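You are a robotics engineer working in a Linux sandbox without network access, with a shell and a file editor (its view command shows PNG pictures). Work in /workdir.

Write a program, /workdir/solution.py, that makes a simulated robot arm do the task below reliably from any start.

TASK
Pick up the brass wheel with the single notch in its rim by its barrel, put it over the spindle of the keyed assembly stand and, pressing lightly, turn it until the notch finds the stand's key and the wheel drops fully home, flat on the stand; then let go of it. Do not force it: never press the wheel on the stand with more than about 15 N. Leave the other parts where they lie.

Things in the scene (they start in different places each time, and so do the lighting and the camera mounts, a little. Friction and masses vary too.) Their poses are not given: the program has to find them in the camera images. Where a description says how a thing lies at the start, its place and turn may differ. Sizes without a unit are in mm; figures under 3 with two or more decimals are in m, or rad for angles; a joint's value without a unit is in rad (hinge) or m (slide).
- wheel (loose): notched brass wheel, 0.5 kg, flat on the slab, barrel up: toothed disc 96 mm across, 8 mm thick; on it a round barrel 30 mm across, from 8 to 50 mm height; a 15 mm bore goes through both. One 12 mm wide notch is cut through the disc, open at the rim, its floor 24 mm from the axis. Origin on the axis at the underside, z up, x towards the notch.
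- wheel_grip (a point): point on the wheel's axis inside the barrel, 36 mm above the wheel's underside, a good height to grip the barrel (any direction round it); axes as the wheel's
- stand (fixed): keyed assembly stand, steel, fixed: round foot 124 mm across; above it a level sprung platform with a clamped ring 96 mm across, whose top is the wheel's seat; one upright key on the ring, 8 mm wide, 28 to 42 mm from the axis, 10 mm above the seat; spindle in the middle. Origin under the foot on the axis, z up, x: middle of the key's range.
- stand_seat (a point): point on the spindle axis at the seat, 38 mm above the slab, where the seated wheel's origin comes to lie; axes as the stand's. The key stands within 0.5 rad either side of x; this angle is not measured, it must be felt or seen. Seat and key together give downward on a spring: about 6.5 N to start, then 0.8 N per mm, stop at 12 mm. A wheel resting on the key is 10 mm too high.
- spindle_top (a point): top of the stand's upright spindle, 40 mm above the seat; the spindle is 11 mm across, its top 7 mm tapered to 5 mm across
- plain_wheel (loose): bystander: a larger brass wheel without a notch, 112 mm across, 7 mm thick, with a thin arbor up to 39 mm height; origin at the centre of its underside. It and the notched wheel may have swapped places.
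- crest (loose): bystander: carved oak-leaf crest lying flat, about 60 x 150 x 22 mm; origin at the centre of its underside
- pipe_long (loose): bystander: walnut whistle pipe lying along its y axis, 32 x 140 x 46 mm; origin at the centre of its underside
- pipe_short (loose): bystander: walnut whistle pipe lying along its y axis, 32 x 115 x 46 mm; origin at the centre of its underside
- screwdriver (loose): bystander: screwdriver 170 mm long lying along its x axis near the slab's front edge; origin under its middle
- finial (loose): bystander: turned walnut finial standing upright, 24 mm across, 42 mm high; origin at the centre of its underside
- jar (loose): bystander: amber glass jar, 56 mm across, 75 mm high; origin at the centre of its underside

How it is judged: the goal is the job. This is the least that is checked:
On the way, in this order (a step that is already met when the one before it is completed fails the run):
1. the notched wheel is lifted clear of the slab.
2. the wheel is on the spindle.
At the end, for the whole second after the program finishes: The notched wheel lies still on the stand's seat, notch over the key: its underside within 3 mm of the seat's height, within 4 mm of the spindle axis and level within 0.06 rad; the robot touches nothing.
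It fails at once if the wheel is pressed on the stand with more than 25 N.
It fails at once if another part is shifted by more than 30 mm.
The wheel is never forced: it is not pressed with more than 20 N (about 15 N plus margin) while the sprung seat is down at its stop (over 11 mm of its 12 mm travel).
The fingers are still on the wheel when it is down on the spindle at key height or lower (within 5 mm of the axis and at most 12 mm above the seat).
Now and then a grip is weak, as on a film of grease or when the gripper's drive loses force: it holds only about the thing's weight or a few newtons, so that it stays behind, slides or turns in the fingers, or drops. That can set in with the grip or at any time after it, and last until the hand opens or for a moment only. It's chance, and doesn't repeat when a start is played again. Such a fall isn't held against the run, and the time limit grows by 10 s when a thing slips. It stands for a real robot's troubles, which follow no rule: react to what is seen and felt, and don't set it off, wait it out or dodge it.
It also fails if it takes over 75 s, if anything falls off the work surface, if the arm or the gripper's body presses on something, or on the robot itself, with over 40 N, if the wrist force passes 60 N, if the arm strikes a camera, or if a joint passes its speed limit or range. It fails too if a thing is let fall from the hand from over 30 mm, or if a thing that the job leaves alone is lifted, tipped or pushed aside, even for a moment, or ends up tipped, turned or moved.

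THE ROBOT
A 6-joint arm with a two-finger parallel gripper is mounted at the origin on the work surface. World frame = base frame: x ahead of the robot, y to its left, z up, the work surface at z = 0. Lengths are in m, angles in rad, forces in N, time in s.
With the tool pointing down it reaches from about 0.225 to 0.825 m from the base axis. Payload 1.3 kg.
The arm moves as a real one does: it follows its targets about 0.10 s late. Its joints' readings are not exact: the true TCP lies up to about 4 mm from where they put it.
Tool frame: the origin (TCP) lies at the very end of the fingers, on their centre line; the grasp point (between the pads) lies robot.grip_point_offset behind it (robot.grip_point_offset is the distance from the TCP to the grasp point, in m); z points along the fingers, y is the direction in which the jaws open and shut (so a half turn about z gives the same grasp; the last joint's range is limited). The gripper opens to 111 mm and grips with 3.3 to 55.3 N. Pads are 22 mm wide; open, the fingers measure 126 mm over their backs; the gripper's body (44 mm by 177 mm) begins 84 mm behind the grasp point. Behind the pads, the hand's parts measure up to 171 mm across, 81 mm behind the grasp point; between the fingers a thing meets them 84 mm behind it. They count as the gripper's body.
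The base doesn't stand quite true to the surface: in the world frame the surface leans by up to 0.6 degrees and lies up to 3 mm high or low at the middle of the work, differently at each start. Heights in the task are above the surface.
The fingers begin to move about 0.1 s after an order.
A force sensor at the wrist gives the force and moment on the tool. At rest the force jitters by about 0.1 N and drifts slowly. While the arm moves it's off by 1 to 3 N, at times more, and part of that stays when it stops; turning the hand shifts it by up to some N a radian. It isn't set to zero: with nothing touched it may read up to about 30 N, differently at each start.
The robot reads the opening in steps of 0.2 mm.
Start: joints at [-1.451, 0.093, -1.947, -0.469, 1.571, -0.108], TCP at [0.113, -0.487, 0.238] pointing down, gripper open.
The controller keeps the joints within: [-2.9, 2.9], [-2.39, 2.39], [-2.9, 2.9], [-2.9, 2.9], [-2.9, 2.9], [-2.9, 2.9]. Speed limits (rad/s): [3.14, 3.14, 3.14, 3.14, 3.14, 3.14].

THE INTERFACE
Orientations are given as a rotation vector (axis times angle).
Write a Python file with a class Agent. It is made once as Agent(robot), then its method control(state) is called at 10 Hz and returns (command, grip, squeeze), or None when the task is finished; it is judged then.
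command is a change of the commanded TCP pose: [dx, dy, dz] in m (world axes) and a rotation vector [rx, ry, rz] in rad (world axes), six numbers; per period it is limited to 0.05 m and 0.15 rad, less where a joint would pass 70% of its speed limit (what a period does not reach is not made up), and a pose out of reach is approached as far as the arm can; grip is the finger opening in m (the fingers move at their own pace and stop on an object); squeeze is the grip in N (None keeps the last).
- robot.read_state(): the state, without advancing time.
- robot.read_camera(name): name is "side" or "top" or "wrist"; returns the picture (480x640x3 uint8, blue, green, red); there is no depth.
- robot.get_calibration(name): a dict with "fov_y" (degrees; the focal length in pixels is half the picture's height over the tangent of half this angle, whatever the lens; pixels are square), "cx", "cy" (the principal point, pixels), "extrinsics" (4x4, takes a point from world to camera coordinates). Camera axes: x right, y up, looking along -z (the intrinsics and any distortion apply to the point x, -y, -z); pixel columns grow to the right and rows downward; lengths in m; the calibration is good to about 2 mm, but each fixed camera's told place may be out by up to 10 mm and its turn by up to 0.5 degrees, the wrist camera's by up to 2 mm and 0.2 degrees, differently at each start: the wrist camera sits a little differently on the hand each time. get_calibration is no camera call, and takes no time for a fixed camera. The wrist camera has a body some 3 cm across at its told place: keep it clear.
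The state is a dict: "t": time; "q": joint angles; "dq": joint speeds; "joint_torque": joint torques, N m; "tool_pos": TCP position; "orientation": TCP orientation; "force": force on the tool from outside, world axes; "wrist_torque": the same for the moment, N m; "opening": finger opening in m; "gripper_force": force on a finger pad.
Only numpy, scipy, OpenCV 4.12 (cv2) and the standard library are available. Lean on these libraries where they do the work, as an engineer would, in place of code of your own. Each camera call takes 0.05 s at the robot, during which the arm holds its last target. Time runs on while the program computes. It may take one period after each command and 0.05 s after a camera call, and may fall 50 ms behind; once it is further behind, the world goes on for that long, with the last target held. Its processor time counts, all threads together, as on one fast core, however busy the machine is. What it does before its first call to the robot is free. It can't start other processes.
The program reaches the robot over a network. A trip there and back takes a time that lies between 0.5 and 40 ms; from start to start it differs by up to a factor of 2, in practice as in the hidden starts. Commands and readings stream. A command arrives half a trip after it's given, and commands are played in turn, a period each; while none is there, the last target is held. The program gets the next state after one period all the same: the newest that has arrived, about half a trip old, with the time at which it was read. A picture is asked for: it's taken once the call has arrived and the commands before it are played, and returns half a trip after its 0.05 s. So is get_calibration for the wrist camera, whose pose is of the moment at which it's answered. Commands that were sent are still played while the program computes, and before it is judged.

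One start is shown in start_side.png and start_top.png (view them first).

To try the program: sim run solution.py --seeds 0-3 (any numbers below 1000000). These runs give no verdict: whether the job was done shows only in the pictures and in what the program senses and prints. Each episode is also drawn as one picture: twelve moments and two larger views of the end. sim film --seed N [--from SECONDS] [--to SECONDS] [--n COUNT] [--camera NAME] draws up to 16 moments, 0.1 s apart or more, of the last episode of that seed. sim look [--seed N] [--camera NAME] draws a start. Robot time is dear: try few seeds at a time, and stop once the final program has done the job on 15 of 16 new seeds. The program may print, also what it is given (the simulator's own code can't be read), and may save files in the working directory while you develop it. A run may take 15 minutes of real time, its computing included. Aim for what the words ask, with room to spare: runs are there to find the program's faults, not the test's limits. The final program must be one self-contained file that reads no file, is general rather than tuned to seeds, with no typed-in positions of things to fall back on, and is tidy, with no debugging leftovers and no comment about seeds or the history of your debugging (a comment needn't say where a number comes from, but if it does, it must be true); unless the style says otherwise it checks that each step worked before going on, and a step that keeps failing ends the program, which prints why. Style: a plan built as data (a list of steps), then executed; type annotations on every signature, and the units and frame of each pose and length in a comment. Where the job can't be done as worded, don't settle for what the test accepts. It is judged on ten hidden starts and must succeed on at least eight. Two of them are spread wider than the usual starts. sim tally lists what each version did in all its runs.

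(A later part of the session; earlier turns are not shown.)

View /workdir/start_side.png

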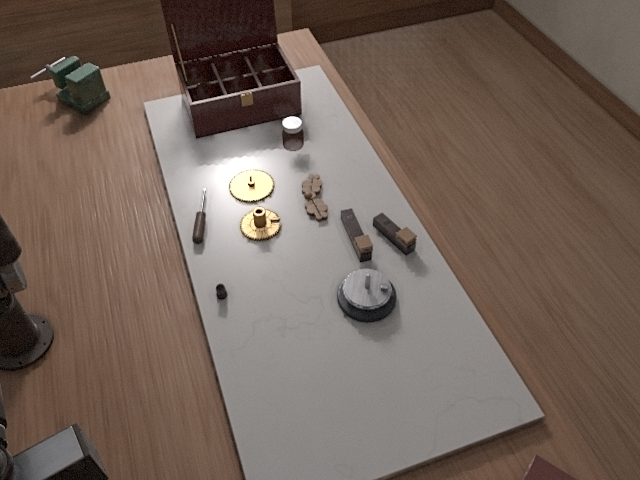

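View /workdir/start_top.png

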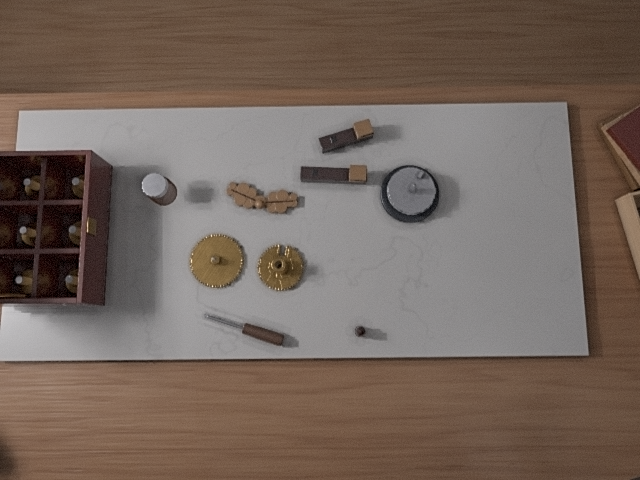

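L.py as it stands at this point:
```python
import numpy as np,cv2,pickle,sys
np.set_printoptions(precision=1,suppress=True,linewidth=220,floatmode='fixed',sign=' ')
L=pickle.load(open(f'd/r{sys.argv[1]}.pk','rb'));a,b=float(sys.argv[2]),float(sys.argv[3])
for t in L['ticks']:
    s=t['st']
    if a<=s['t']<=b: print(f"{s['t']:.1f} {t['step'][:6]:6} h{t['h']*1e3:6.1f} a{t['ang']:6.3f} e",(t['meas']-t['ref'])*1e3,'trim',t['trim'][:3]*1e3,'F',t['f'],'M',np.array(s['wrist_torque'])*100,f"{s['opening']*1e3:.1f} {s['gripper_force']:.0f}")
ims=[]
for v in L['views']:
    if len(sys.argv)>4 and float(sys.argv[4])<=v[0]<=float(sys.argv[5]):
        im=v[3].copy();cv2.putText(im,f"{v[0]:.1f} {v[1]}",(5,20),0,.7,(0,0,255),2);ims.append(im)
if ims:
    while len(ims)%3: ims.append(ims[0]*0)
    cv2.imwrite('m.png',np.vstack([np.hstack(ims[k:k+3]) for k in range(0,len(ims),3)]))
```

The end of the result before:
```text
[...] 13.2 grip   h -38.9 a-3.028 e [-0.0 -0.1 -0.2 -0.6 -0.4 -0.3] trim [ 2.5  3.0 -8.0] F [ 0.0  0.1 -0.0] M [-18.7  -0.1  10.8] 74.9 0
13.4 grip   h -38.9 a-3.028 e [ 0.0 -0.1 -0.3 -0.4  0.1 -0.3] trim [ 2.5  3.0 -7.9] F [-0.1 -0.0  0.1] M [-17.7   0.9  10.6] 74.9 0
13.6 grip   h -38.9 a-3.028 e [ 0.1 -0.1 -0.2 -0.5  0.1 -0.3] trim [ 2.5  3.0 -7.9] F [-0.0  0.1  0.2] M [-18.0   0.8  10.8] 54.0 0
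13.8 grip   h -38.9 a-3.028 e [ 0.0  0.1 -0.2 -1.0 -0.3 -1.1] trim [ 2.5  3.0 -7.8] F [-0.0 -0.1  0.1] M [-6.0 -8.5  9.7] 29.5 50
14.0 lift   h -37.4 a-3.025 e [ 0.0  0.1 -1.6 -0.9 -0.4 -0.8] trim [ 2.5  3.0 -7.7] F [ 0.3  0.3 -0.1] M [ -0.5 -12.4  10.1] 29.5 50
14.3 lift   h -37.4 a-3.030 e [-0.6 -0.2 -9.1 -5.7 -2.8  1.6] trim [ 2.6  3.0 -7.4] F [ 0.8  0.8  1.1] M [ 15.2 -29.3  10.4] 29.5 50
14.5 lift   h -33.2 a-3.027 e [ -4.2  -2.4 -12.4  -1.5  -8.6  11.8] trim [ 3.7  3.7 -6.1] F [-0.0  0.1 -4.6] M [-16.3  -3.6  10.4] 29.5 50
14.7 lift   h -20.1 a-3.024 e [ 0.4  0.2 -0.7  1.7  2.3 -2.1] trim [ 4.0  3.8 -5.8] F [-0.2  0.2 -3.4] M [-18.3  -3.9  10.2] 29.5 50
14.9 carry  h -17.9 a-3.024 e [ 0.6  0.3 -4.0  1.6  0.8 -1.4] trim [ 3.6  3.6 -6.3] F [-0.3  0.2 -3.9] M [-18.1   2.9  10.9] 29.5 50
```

```bash
cd /workdir; cat > inj.txt <<'E'

_B=Agent
class Agent(_B):
    ph=0;k=0
    def control(s,st):
        o=super().control(st)
        if o is None: return o
        if s.ph==0 and LOG.get('step')==STEP:
            s.k+=1
            if s.k>=DELAY: s.ph=1;s.k=0;print('INJECT',st['t'])
        if s.ph==1:
            s.k+=1
            if s.k>20 and o[1]>0.05 or (MODE=='drop' and s.k>3): s.ph=2
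            elif MODE=='drop': return o[0],0.036,3.3
            else: return o[0],o[1],3.3
        return o
E
cat > gi.sh <<'E'
(cat solution.py wrap.txt; echo "STEP='$2';DELAY=$3;MODE='$4'"; cat inj.txt) > inj_$1.py; sim run inj_$1.py --seeds $1
E
sh gi.sh 8 grip 15 weak; sh gi.sh 9 "turn home" 3 weak; sh gi.sh 3 carry 22 drop; sh gi.sh 10 thread 18 drop
```

```text
seed 8: ran (27.49 s, 0.69 s of it while the program computed)
  peaks (forces smoothed over 0.04 s; joint_speed as a share of its limit): {'wrist_N': 6.39, 'joint_speed': 0.52}
  printed:
     3.9 stand [ 507.9 -206.4   59.8] [0.602 0.    0.   ]
     5.3 stand [ 507.9 -207.2   60.6] [0.602 0.    0.   ]
     6.6 measure wheel wheel [609.  -48.   18.5] [-1.585  0.     0.   ] tool [  52.5    6.5 -117.6] [-1.985 -0.001 -0.003]
     9.2 measure wheel wheel [610.8 -44.7  19.3] [-1.573  0.     0.   ] tool [ -3.4   1.3 -77.2] [ 0.014  0.001 -0.001]
    INJECT 10.6917
     12.0 grip wheel [611.6 -45.2  20.5] [-1.584  0.    -0.   ] tool [  0.3   0.9 -21.2] [-0.012  0.001 -0.   ]
     13.0 lift wheel [612.5 -45.5  40.7] [-1.577 -0.001  0.003] tool [  0.7   0.7 -21.2] [-0.005  0.001 -0.   ]
     15.9 carry wheel [ 510.8 -210.3  117.4] [ 0.406  0.003 -0.006] tool [  0.8   0.8 -21.1] [-0.001  0.001 -0.   ]
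     26.1 check wheel [ 508.4 -207.    58.6] [0.558 0.    0.   ] tool [  2.4   0.7 -78. ] [0.02  0.001 0.   ]
    26.1 s: the wheel is home.
    log 79707 maxF 6.7 max Fz 5.3
seed 8 drawn, picture: /workdir/pics/film_13_8.png
1 run
seed 9: ran (26.73 s, 0.7 s of it while the program computed)
  peaks (forces smoothed over 0.04 s; joint_speed as a share of its limit): {'wrist_N': 6.49, 'joint_speed': 0.46}
  printed:
     3.8 stand [ 484.8 -155.    59.5] [0.436 0.    0.   ]
     4.8 stand [ 485.1 -156.3   59.6] [0.436 0.    0.   ]
     7.2 measure wheel wheel [487.2 277.4  18.5] [1.085 0.    0.   ] tool [  39.5    0.7 -116.6] [ 0.85  -0.001  0.002]
     8.6 measure wheel wheel [488.1 276.5  18.6] [1.075 0.    0.   ] tool [ -0.9  -0.2 -77.7] [-0.017  0.002  0.001]
     11.4 grip wheel [488.  276.3  19.4] [ 1.074  0.    -0.   ] tool [ -0.4  -0.6 -21.4] [-0.001  0.001 -0.002]
     12.4 lift wheel [489.7 276.6  39.5] [ 1.074 -0.002 -0.001] tool [  0.3  -0.7 -21.2] [-0.001  0.001 -0.002]
     15.4 carry wheel [ 484.7 -156.5  114.5] [ 0.242 -0.002 -0.005] tool [  0.4  -0.7 -21.1] [ 0.005  0.001 -0.002]
    INJECT 20.45
     25.3 check wheel [ 485.4 -157.1   59. ] [0.424 0.    0.   ] tool [  0.2  -0.9 -79.4] [ 0.013  0.002 -0.   ]
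    25.3 s: the wheel is home.
    log 26643 maxF 6.6 max Fz 5.4
seed 9 drawn, picture: /workdir/pics/film_14_9.png
1 run
seed 3: ran (38.63 s, 1.07 s of it while the program computed)
  peaks (forces smoothed over 0.04 s; joint_speed as a share of its limit): {'wrist_N': 6.94, 'joint_speed': 0.43}
  printed:
     3.6 stand [ 528.4 -221.9   55.5] [-0.349  0.     0.   ]
     4.5 stand [ 528.7 -222.1   55.8] [-0.34  0.    0.  ]
     6.0 measure wheel wheel [549.8 -19.1  16.2] [2.312 0.    0.   ] tool [  46.9    5.3 -121. ] [ 2.861 -0.004  0.003]
     9.5 measure wheel wheel [551. -21.  17.] [2.317 0.    0.   ] tool [ -1.6   0.  -76.9] [0.006 0.    0.001]
     12.3 grip wheel [551.  -20.9  18. ] [2.317 0.    0.   ] tool [  0.3  -0.3 -21.4] [0.002 0.    0.001]
     13.2 lift wheel [551.9 -20.   37.6] [ 2.317  0.002 -0.002] tool [  0.5  -0.3 -21.6] [-0.001  0.     0.001]
    INJECT 15.4
    16.0 s, carry: the wheel has left the fingers
     19.1 measure wheel wheel [ 536.1 -111.2   16.7] [0.98 0.   0.  ] tool [  59.7   55.1 -117. ] [ 0.739 -0.001 -0.003]
     20.4 measure wheel wheel [ 535.1 -112.7   16.1] [0.959 0.    0.   ] tool [ -3.1   0.1 -77.9] [-0.025  0.     0.   ]
     23.2 grip wheel [ 535.3 -112.5   17. ] [ 0.962  0.    -0.   ] tool [  0.5  -0.2 -21.1] [ 0.003  0.    -0.   ]
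     24.1 lift wheel [ 536.3 -112.6   37. ] [ 0.96  -0.001 -0.002] tool [  0.6  -0.1 -20.8] [ 0.001  0.    -0.   ]
     26.6 carry wheel [ 530.5 -221.1  114.4] [-0.532 -0.009 -0.002] tool [  0.7  -0.1 -20.9] [ 0.008  0.    -0.   ]
     37.2 check wheel [ 529.8 -221.5   54.5] [-0.352  0.     0.   ] tool [  1.4   0.4 -77.7] [-0.  0. -0.]
    37.2 s: the wheel is home.
    log 1042 maxF 8.9 max Fz 8.1
seed 3 drawn, picture: /workdir/pics/film_15_3.png
1 run
seed 10: ran (42.73 s, 1.24 s of it while the program computed)
  peaks (forces smoothed over 0.04 s; joint_speed as a share of its limit): {'wrist_N': 15.93, 'joint_speed': 0.44}
  printed:
     4.2 stand [ 556.7 -353.3   58.9] [-0.271  0.     0.   ]
     5.0 stand [ 555.9 -354.3   58.9] [-0.271  0.     0.   ]
     7.8 measure wheel wheel [507.8 145.2  20.2] [1.762 0.    0.   ] tool [  50.8    0.2 -114.8] [ 2.233 -0.002 -0.   ]
     10.7 measure wheel wheel [508.1 139.5  20.3] [1.756 0.    0.   ] tool [ -5.1   1.5 -77.7] [-0.009  0.001  0.001]
     13.5 grip wheel [506.7 139.2  21.6] [ 1.76 -0.    0.  ] tool [  0.1   1.6 -21.1] [ 0.004 -0.     0.001]
     14.4 lift wheel [507.9 139.6  41.8] [ 1.758  0.    -0.003] tool [  0.3   1.6 -20.9] [ 0.002 -0.     0.001]
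     17.7 carry wheel [ 553.  -357.8  116. ] [-0.474 -0.003 -0.012] tool [  0.3   1.7 -20.9] [ 0.002 -0.     0.001]
    INJECT 20.9833
     21.4 thread wheel [ 558.4 -353.    65.4] [-0.442 -0.139  0.036] tool [ -1.    5.3 -51.7] [ 0.031 -0.129  0.04 ]
    21.4 s, thread: the wheel has slid down the spindle
     23.8 measure wheel wheel [ 558.1 -352.5   64.5] [-0.441 -0.125  0.033] tool [ 52.5  -0.1 -78.8] [ 0.033 -0.125  0.032]
     25.3 measure wheel wheel [ 558.  -352.3   63.5] [-0.434 -0.126  0.032] tool [ -0.3  -1.  -77. ] [ 0.006 -0.002 -0.002]
     28.1 grip wheel [ 558.  -352.7   64.6] [-0.431 -0.125  0.03 ] tool [  0.3   1.2 -21.4] [0.003 0.001 0.004]
     30.8 lift wheel [ 557.8 -352.6   86.3] [-0.433 -0.004 -0.003] tool [ -0.2   1.2 -21.8] [-0.002  0.001  0.004]
     31.4 carry wheel [ 557.8 -352.8   86.4] [-0.461 -0.004 -0.003] tool [ -0.2   1.1 -21.7] [0.    0.001 0.004]
     41.3 check wheel [ 555.9 -355.2   57.7] [-0.228  0.     0.   ] tool [  0.4   2.  -81.6] [-0.026  0.     0.008]
    41.3 s: the wheel is home.
    log 57168 maxF 11.2 max Fz 7.8
seed 10 drawn, picture: /workdir/pics/film_16_10.png
1 run
```

```bash
cd /workdir; python3 L.py 57168 20.9 22.2 | cut -c1-160; python3 L.py 57168 27.4 40 | cut -c1-160 | awk 'NR<32 || NR%3==0'
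```

```text
21.0 thread h  35.6 a-0.200 e [-0.1 -0.0  1.6 -0.0  0.8 -0.2] trim [ -3.2   3.4 -10.7] F [ 0.1 -0.2  0.3] M [-23.4  25.5 -27.3] 29.5 50
21.1 thread h  34.5 a-0.201 e [-0.5 -0.5  1.5 -0.8  1.0 -0.5] trim [ -3.1   3.5 -10.6] F [-0.0 -0.0  0.3] M [-24.2  26.0 -26.4] 29.9 3
21.2 thread h  38.2 a-0.201 e [  2.0  -2.4   2.2  -0.9 -12.2  -2.9] trim [ -3.1   3.5 -10.6] F [ 0.1 -0.3  7.8] M [-24.9  23.6 -26.4] 34.2 0
21.3 thread h   6.6 a-0.172 e [ 0.8 -1.5 -0.8 -0.9 -5.9 -1.5] trim [ -3.1   3.5 -10.6] F [-0.1 -0.0  4.4] M [-22.2  26.0 -26.7] 35.8 0
21.6 let go h   5.2 a-0.172 e [ 0.4 -1.1  0.0 -0.8 -3.2 -1.0] trim [ -3.1   3.5 -10.6] F [ 0.4 -0.1  6.8] M [-25.0  24.3 -27.3] 36.0 0
21.6 let go h   3.8 a-0.172 e [-0.3 -0.3 -1.4 -0.9  1.2  1.2] trim [ -3.1   3.5 -10.6] F [ 0.3  0.9  4.9] M [-14.3  20.2 -27.5] 29.5 1
21.8 let go h   4.2 a-0.171 e [-0.1 -0.4 -1.0  0.1  0.8 -1.9] trim [ -3.1   3.5 -10.6] F [ 0.2  0.3  5.4] M [-23.3  25.1 -27.3] 32.8 0
21.9 let go h   4.4 a-0.171 e [-0.2 -0.5 -0.8  0.3  0.8 -3.1] trim [ -3.1   3.5 -10.6] F [ 0.5 -0.2  6.2] M [-26.1  22.9 -26.4] 47.5 0
21.9 let go h   3.5 a-0.171 e [-0.6 -0.1 -1.7  0.3  3.1 -2.3] trim [ -3.1   3.5 -10.6] F [-0.1 -0.1  5.3] M [-21.9  26.6 -26.6] 63.2 0
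22.1 let go h   4.5 a-0.171 e [-0.0 -0.4 -0.7  0.2  0.4 -1.9] trim [ -3.1   3.5 -10.6] F [ 0.1 -0.3  6.4] M [-25.2  23.4 -27.2] 73.3 0
22.1 let go h   3.9 a-0.171 e [-0.2 -0.1 -1.3  0.2  1.8 -1.2] trim [ -3.1   3.5 -10.6] F [ 0.1 -0.2  5.7] M [-23.2  24.4 -26.7] 74.7 0
27.5 grip   h   4.4 a-0.162 e [ 0.4  0.6 -0.3  1.1 -0.5  0.1] trim [ -2.6   4.3 -10.1] F [ 0.1  0.1  0.2] M [-18.5  32.2 -28.3] 68.6 0
27.6 grip   h   4.4 a-0.162 e [ 0.4  0.5 -0.3  1.0 -0.5  0.1] trim [ -2.6   4.3 -10.1] F [ 0.0  0.0  0.2] M [-19.4  32.8 -28.4] 54.0 0
27.7 grip   h   4.3 a-0.162 e [ 0.4  0.6 -0.3  1.1 -0.4  0.1] trim [ -2.7   4.2 -10.1] F [ 0.1  0.1  0.2] M [-19.6  32.3 -28.2] 38.2 0
27.8 grip   h   4.6 a-0.162 e [-0.6 -1.4 -0.1  1.8 -0.7 -4.2] trim [ -2.6   4.4 -10.1] F [ 1.1 -2.3 -0.6] M [-51.5   9.5 -31.3] 29.5 50
27.9 grip   h   4.6 a-0.162 e [-0.5 -1.4 -0.1  1.4 -0.8 -3.9] trim [ -2.5   4.6 -10.0] F [ 0.9 -2.7 -0.4] M [-61.2  13.7 -31.5] 29.5 50
28.0 lift   h   5.7 a-0.160 e [-0.7 -1.2 -1.4  0.2 -9.9 -1.6] trim [ -2.4   4.8 -10.0] F [ 0.9 -3.3 -0.7] M [-83.6  18.7 -34.3] 29.5 50
28.2 lift   h   5.7 a-0.163 e [ -1.1  -0.8  -4.8  -2.1 -31.8   7.5] trim [ -2.3   5.0 -10.0] F [ 2.7 -6.0 -0.5] M [-136.8  -17.4  -41.0] 29.5 50
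28.3 lift   h   5.7 a-0.164 e [ -1.7  -0.2  -9.1  -3.4 -53.5  18.2] trim [-2.2  5.1 -9.8] F [ 4.4 -7.2 -0.4] M [-160.8  -59.8  -43.0] 29.5 50
28.4 lift   h   6.0 a-0.166 e [ -2.4   0.3 -13.1  -6.1 -60.0  23.7] trim [-2.2  5.1 -9.8] F [ 3.6 -6.3 -0.3] M [-151.0  -62.5  -39.5] 29.5 50
28.5 lift   h   7.4 a-0.169 e [ -3.1   0.8 -15.1  -9.0 -49.7  21.5] trim [-2.2  5.1 -9.8] F [ 5.6 -7.3 -3.8] M [-175.1  -80.9  -36.2] 29.5 50
28.6 lift   h   8.8 a-0.170 e [ -3.7   0.8 -15.0  -9.3 -25.7  17.1] trim [-1.8  5.1 -8.3] F [ 7.4 -8.5 -7.3] M [-196.5 -112.0  -31.3] 29.5 50
28.7 lift   h  10.9 a-0.173 e [ -4.0   0.6 -12.9 -13.2   0.6  10.3] trim [-1.2  5.0 -6.6] F [ 6.5 -8.4 -7.9] M [-198.3 -111.0  -31.5] 29.5 50
28.8 lift   h  14.8 a-0.170 e [-3.8  0.7 -8.9 -9.3 14.2  3.5] trim [-0.6  4.9 -5.2] F [ 4.1 -7.1 -6.7] M [-174.2  -67.0  -25.9] 29.5 50
28.9 lift   h  17.6 a-0.167 e [-3.2  1.1 -6.2 -6.7 15.9  1.3] trim [-0.1  4.7 -4.3] F [ 3.4 -6.5 -6.7] M [-164.9  -51.5  -23.8] 29.5 50
29.0 lift   h  17.7 a-0.166 e [-3.2  1.1 -6.0 -5.9 15.8  1.4] trim [ 0.3  4.5 -3.4] F [ 3.6 -6.5 -7.0] M [-165.8  -55.0  -24.2] 29.5 50
29.1 lift   h  17.7 a-0.166 e [-3.2  1.1 -6.0 -5.4 15.5  1.5] trim [ 0.8  4.4 -2.5] F [ 2.9 -6.1 -6.9] M [-155.2  -42.7  -24.0] 29.5 50
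29.2 lift   h  17.7 a-0.165 e [-3.2  1.1 -6.0 -5.1 15.1  1.4] trim [ 1.3  4.2 -1.6] F [ 1.9 -5.4 -6.6] M [-140.8  -23.3  -25.0] 29.5 50
29.3 lift   h  18.0 a-0.165 e [-3.1  1.1 -5.7 -4.5 14.4  1.6] trim [ 1.8  4.1 -0.7] F [ 1.6 -5.2 -6.9] M [-134.9  -17.7  -24.5] 29.5 50
29.4 lift   h  18.7 a-0.164 e [-3.0  1.1 -5.0 -4.0 13.4  1.5] trim [ 2.2  3.9  0.0] F [ 1.4 -4.7 -6.5] M [-126.0   -4.5  -24.8] 29.5 50
29.5 lift   h  19.6 a-0.161 e [-2.9  1.2 -4.2 -1.0 11.7  1.6] trim [ 2.6  3.7  0.6] F [ 0.3 -4.4 -7.0] M [-117.4   13.2  -25.2] 29.5 50
29.6 lift   h  23.4 a-0.157 e [-1.4  1.1 -0.3  3.4  4.8 -0.2] trim [ 2.8  3.5  0.7] F [-1.7 -3.4 -6.4] M [-92.9  64.6 -26.5] 29.5 50
29.7 lift   h  27.0 a-0.155 e [-0.3  0.5  3.2  5.1 -0.8 -3.4] trim [ 2.9  3.5  0.2] F [-4.5 -2.4 -6.3] M [-73.3 120.6 -28.2] 29.5 50
29.8 lift   h  27.8 a-0.155 e [ 0.0  0.0  4.1  4.9 -2.6 -3.9] trim [ 2.9  3.5 -0.4] F [-5.9 -1.8 -5.6] M [-60.9 151.9 -28.5] 29.5 50
29.9 lift   h  27.8 a-0.155 e [ 0.0  0.0  4.1  4.8 -2.7 -3.8] trim [ 2.9  3.5 -1.0] F [-6.2 -1.8 -5.8] M [-60.9 157.6 -28.7] 29.5 50
30.0 lift   h  27.8 a-0.156 e [ 0.1  0.0  4.1  4.1 -2.9 -3.8] trim [ 2.9  3.5 -1.6] F [-6.5 -1.8 -5.7] M [-61.3 163.5 -29.0] 29.5 50
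30.1 lift   h  27.8 a-0.157 e [ 0.1  0.0  4.1  3.6 -3.0 -3.8] trim [ 2.9  3.5 -2.3] F [-6.7 -1.7 -5.8] M [-61.1 169.7 -29.3] 29.5 50
30.2 lift   h  27.8 a-0.157 e [ 0.1  0.0  4.1  3.2 -3.1 -3.7] trim [ 2.9  3.4 -2.9] F [-6.8 -1.6 -5.8] M [-57.8 174.5 -29.4] 29.5 50
30.3 lift   h  27.8 a-0.157 e [ 0.1  0.0  4.1  2.9 -3.3 -3.6] trim [ 2.8  3.4 -3.5] F [-7.0 -1.6 -5.7] M [-56.1 178.7 -30.1] 29.5 50
30.4 lift   h  27.8 a-0.158 e [ 0.1 -0.0  4.1  2.7 -3.4 -3.5] trim [ 2.8  3.4 -4.1] F [-7.3 -1.5 -5.7] M [-55.4 183.9 -29.4] 29.5 50
30.5 lift   h  27.8 a-0.158 e [ 0.1 -0.0  4.1  2.5 -3.5 -3.5] trim [ 2.8  3.4 -4.7] F [-7.5 -1.4 -5.7] M [-53.6 187.5 -29.6] 29.5 50
30.6 lift   h  27.8 a-0.158 e [ 0.1 -0.0  4.1  2.2 -3.6 -3.4] trim [ 2.8  3.5 -5.3] F [-7.7 -1.3 -5.7] M [-53.1 191.1 -29.8] 29.5 50
31.0 carry  h  27.4 a-0.164 e [ 1.0  0.9  2.0 18.8 -3.8 -3.3] trim [ 2.7  3.5 -6.5] F [-8.0 -1.2 -5.7] M [-51.9 199.3 -30.3] 29.5 50
31.3 carry  h  27.6 a-0.191 e [ 1.9  1.6  0.0 13.2 -4.3 -3.1] trim [ 2.3  3.1 -7.5] F [-7.5 -1.7 -6.2] M [-62.3 188.6 -29.4] 29.5 50
31.8 carry  h  27.6 a-0.195 e [ 1.8  1.6  0.2  5.3 -2.8  0.4] trim [ 1.5  2.4 -7.5] F [-5.7 -2.3 -6.4] M [-75.4 149.1 -28.4] 29.5 50
32.0 carry  h  27.7 a-0.197 e [ 1.7  1.5  0.2  3.2 -2.8  1.5] trim [ 0.7  1.7 -7.6] F [-5.1 -2.1 -6.4] M [-71.1 138.8 -27.6] 29.5 50
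32.4 carry  h  27.7 a-0.197 e [ 1.7  1.5  0.3  2.8 -2.7  2.7] trim [-0.1  1.0 -7.7] F [-4.7 -2.0 -6.2] M [-69.1 126.4 -28.2] 29.5 50
32.6 carry  h  27.9 a-0.199 e [ 1.8  1.3  0.5  1.2 -2.5  6.2] trim [-0.9  0.4 -7.9] F [-5.5 -0.0 -6.2] M [-25.7 141.4 -29.5] 29.5 50
33.0 carry  h  27.9 a-0.199 e [ 1.8  1.3  0.5  1.4 -2.4  5.7] trim [-1.7 -0.2 -8.1] F [-5.2  0.1 -6.2] M [-20.3 135.9 -28.7] 29.5 50
33.2 carry  h  28.5 a-0.200 e [ 1.7  0.0  1.1 -0.1 -3.6  5.5] trim [-2.4 -0.4 -8.5] F [-4.4  2.9 -5.8] M [ 38.1 114.5 -28.7] 29.5 50
33.5 carry  h  28.6 a-0.197 e [ 1.6 -0.1  1.2  3.1 -2.4 -3.5] trim [-3.1 -0.3 -9.1] F [-3.7  2.1 -6.3] M [ 24.2 104.7 -28.1] 29.5 50
33.9 carry  h  28.6 a-0.202 e [ 1.4 -0.6  1.2 -2.1 -4.5  9.3] trim [-3.8 -0.2 -9.6] F [-4.4  3.4 -5.5] M [ 53.6 122.5 -27.0] 29.5 50
34.1 thread h  28.6 a-0.202 e [ 1.3 -0.8  2.2 -1.6 -4.1  6.9] trim [ -4.4   0.2 -10.1] F [ 0.1  0.1  0.1] M [ 70.5 107.4 -27.5] 29.5 50
34.5 thread h  28.6 a-0.201 e [ 1.4 -0.8  5.2 -1.3 -5.1  5.8] trim [ -4.8   0.4 -10.6] F [-1.3  1.9  0.1] M [107.2 140.7 -28.0] 29.5 50
34.8 thread h  28.0 a-0.201 e [ 1.6 -1.1  7.6 -1.0 -6.2  4.9] trim [ -4.8   0.4 -10.6] F [-5.2  4.6  2.6] M [170.3 227.0 -27.7] 29.5 50
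35.0 thread h  25.1 a-0.201 e [ 1.5 -1.1  7.6 -1.0 -5.6  4.8] trim [ -4.8   0.4 -10.6] F [-6.1  5.2  2.8] M [179.0 242.7 -28.1] 29.5 50
35.4 thread h  21.9 a-0.201 e [ 1.4 -1.0  7.5 -1.0 -5.3  4.9] trim [ -4.8   0.4 -10.6] F [-6.2  5.4  2.9] M [179.2 243.7 -27.8] 29.5 50
35.6 thread h  18.8 a-0.201 e [ 1.4 -1.0  7.4 -1.0 -5.0  4.9] trim [ -4.8   0.4 -10.6] F [-6.2  5.5  3.0] M [180.2 246.1 -26.8] 29.5 50
36.0 thread h  15.7 a-0.201 e [ 1.3 -1.0  7.3 -0.6 -4.7  4.9] trim [ -4.8   0.4 -10.6] F [-6.5  5.5  3.0] M [181.1 247.8 -27.7] 29.5 50
36.2 turn h h  12.7 a-0.194 e [ 1.3 -1.0  5.9 -9.3 -4.5  4.9] trim [ -4.8   0.4 -10.6] F [-6.7  5.5  2.8] M [179.3 244.0 -27.1] 29.5 50
36.5 turn h h  11.8 a-0.170 e [  1.3  -0.9   5.5 -15.4  -4.8   4.7] trim [ -4.8   0.4 -10.6] F [-6.8  5.6  3.0] M [183.2 250.5 -26.3] 29.5 50
36.9 turn h h  10.7 a-0.150 e [  1.2  -1.0   5.7 -10.1  -4.9   4.5] trim [ -4.8   0.4 -10.6] F [-6.5  5.5  2.7] M [180.2 246.9 -26.4] 29.5 50
37.1 turn h h   9.9 a-0.125 e [  1.2  -0.9   5.5 -15.5  -5.2   4.3] trim [ -4.8   0.4 -10.6] F [-7.0  5.6  3.2] M [183.5 252.9 -26.9] 29.5 50
37.5 turn h h   9.7 a-0.099 e [  1.2  -0.9   5.3 -34.5  -5.9   4.1] trim [ -4.8   0.4 -10.6] F [-7.7  6.5  4.3] M [197.2 267.0 -27.6] 29.5 50
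37.8 turn h h   9.6 a-0.055 e [  1.1  -0.9   5.2 -34.7  -6.3   3.6] trim [ -4.8   0.4 -10.6] F [-7.5  6.3  3.6] M [191.7 261.9 -28.0] 29.5 50
38.0 turn h h   9.3 a-0.011 e [ 1.1 -1.0  6.1 -6.0 -6.6  2.8] trim [ -4.8   0.4 -10.6] F [-6.7  5.4  2.4] M [177.8 247.8 -23.1] 29.5 50
38.4 turn h h   8.0 a 0.005 e [  1.0  -1.1   5.3 -20.2  -6.4   2.6] trim [ -4.8   0.4 -10.6] F [-6.8  5.5  3.0] M [180.2 255.1 -21.9] 29.5 50
38.6 turn h h   6.9 a 0.025 e [  1.0  -1.1   5.5 -14.9  -6.5   2.3] trim [ -4.8   0.4 -10.6] F [-6.7  5.2  2.8] M [176.6 251.6 -21.5] 29.5 50
39.0 turn h h   5.7 a 0.041 e [  0.9  -1.1   5.4 -14.3  -6.5   2.0] trim [ -4.8   0.4 -10.6] F [-6.7  5.5  2.7] M [174.8 252.6 -20.6] 29.5 50
39.2 turn h h   4.4 a 0.056 e [  0.9  -1.1   5.4 -14.2  -6.6   1.8] trim [ -4.8   0.4 -10.6] F [-7.0  5.4  2.6] M [174.8 252.5 -20.5] 29.5 50
39.5 releas h   3.3 a 0.071 e [ 0.9 -1.1 -0.4  0.8 -6.6  1.8] trim [ -4.8   0.4 -10.6] F [-6.2  4.7  1.9] M [166.3 243.4 -19.7] 29.5 50
39.9 releas h  12.1 a 0.071 e [  4.3  -9.6   8.4   0.6 -24.4 -17.5] trim [ -4.8   0.4 -10.6] F [ 4.6 -4.7  7.3] M [-32.3  16.7 -19.3] 66.4 0
```

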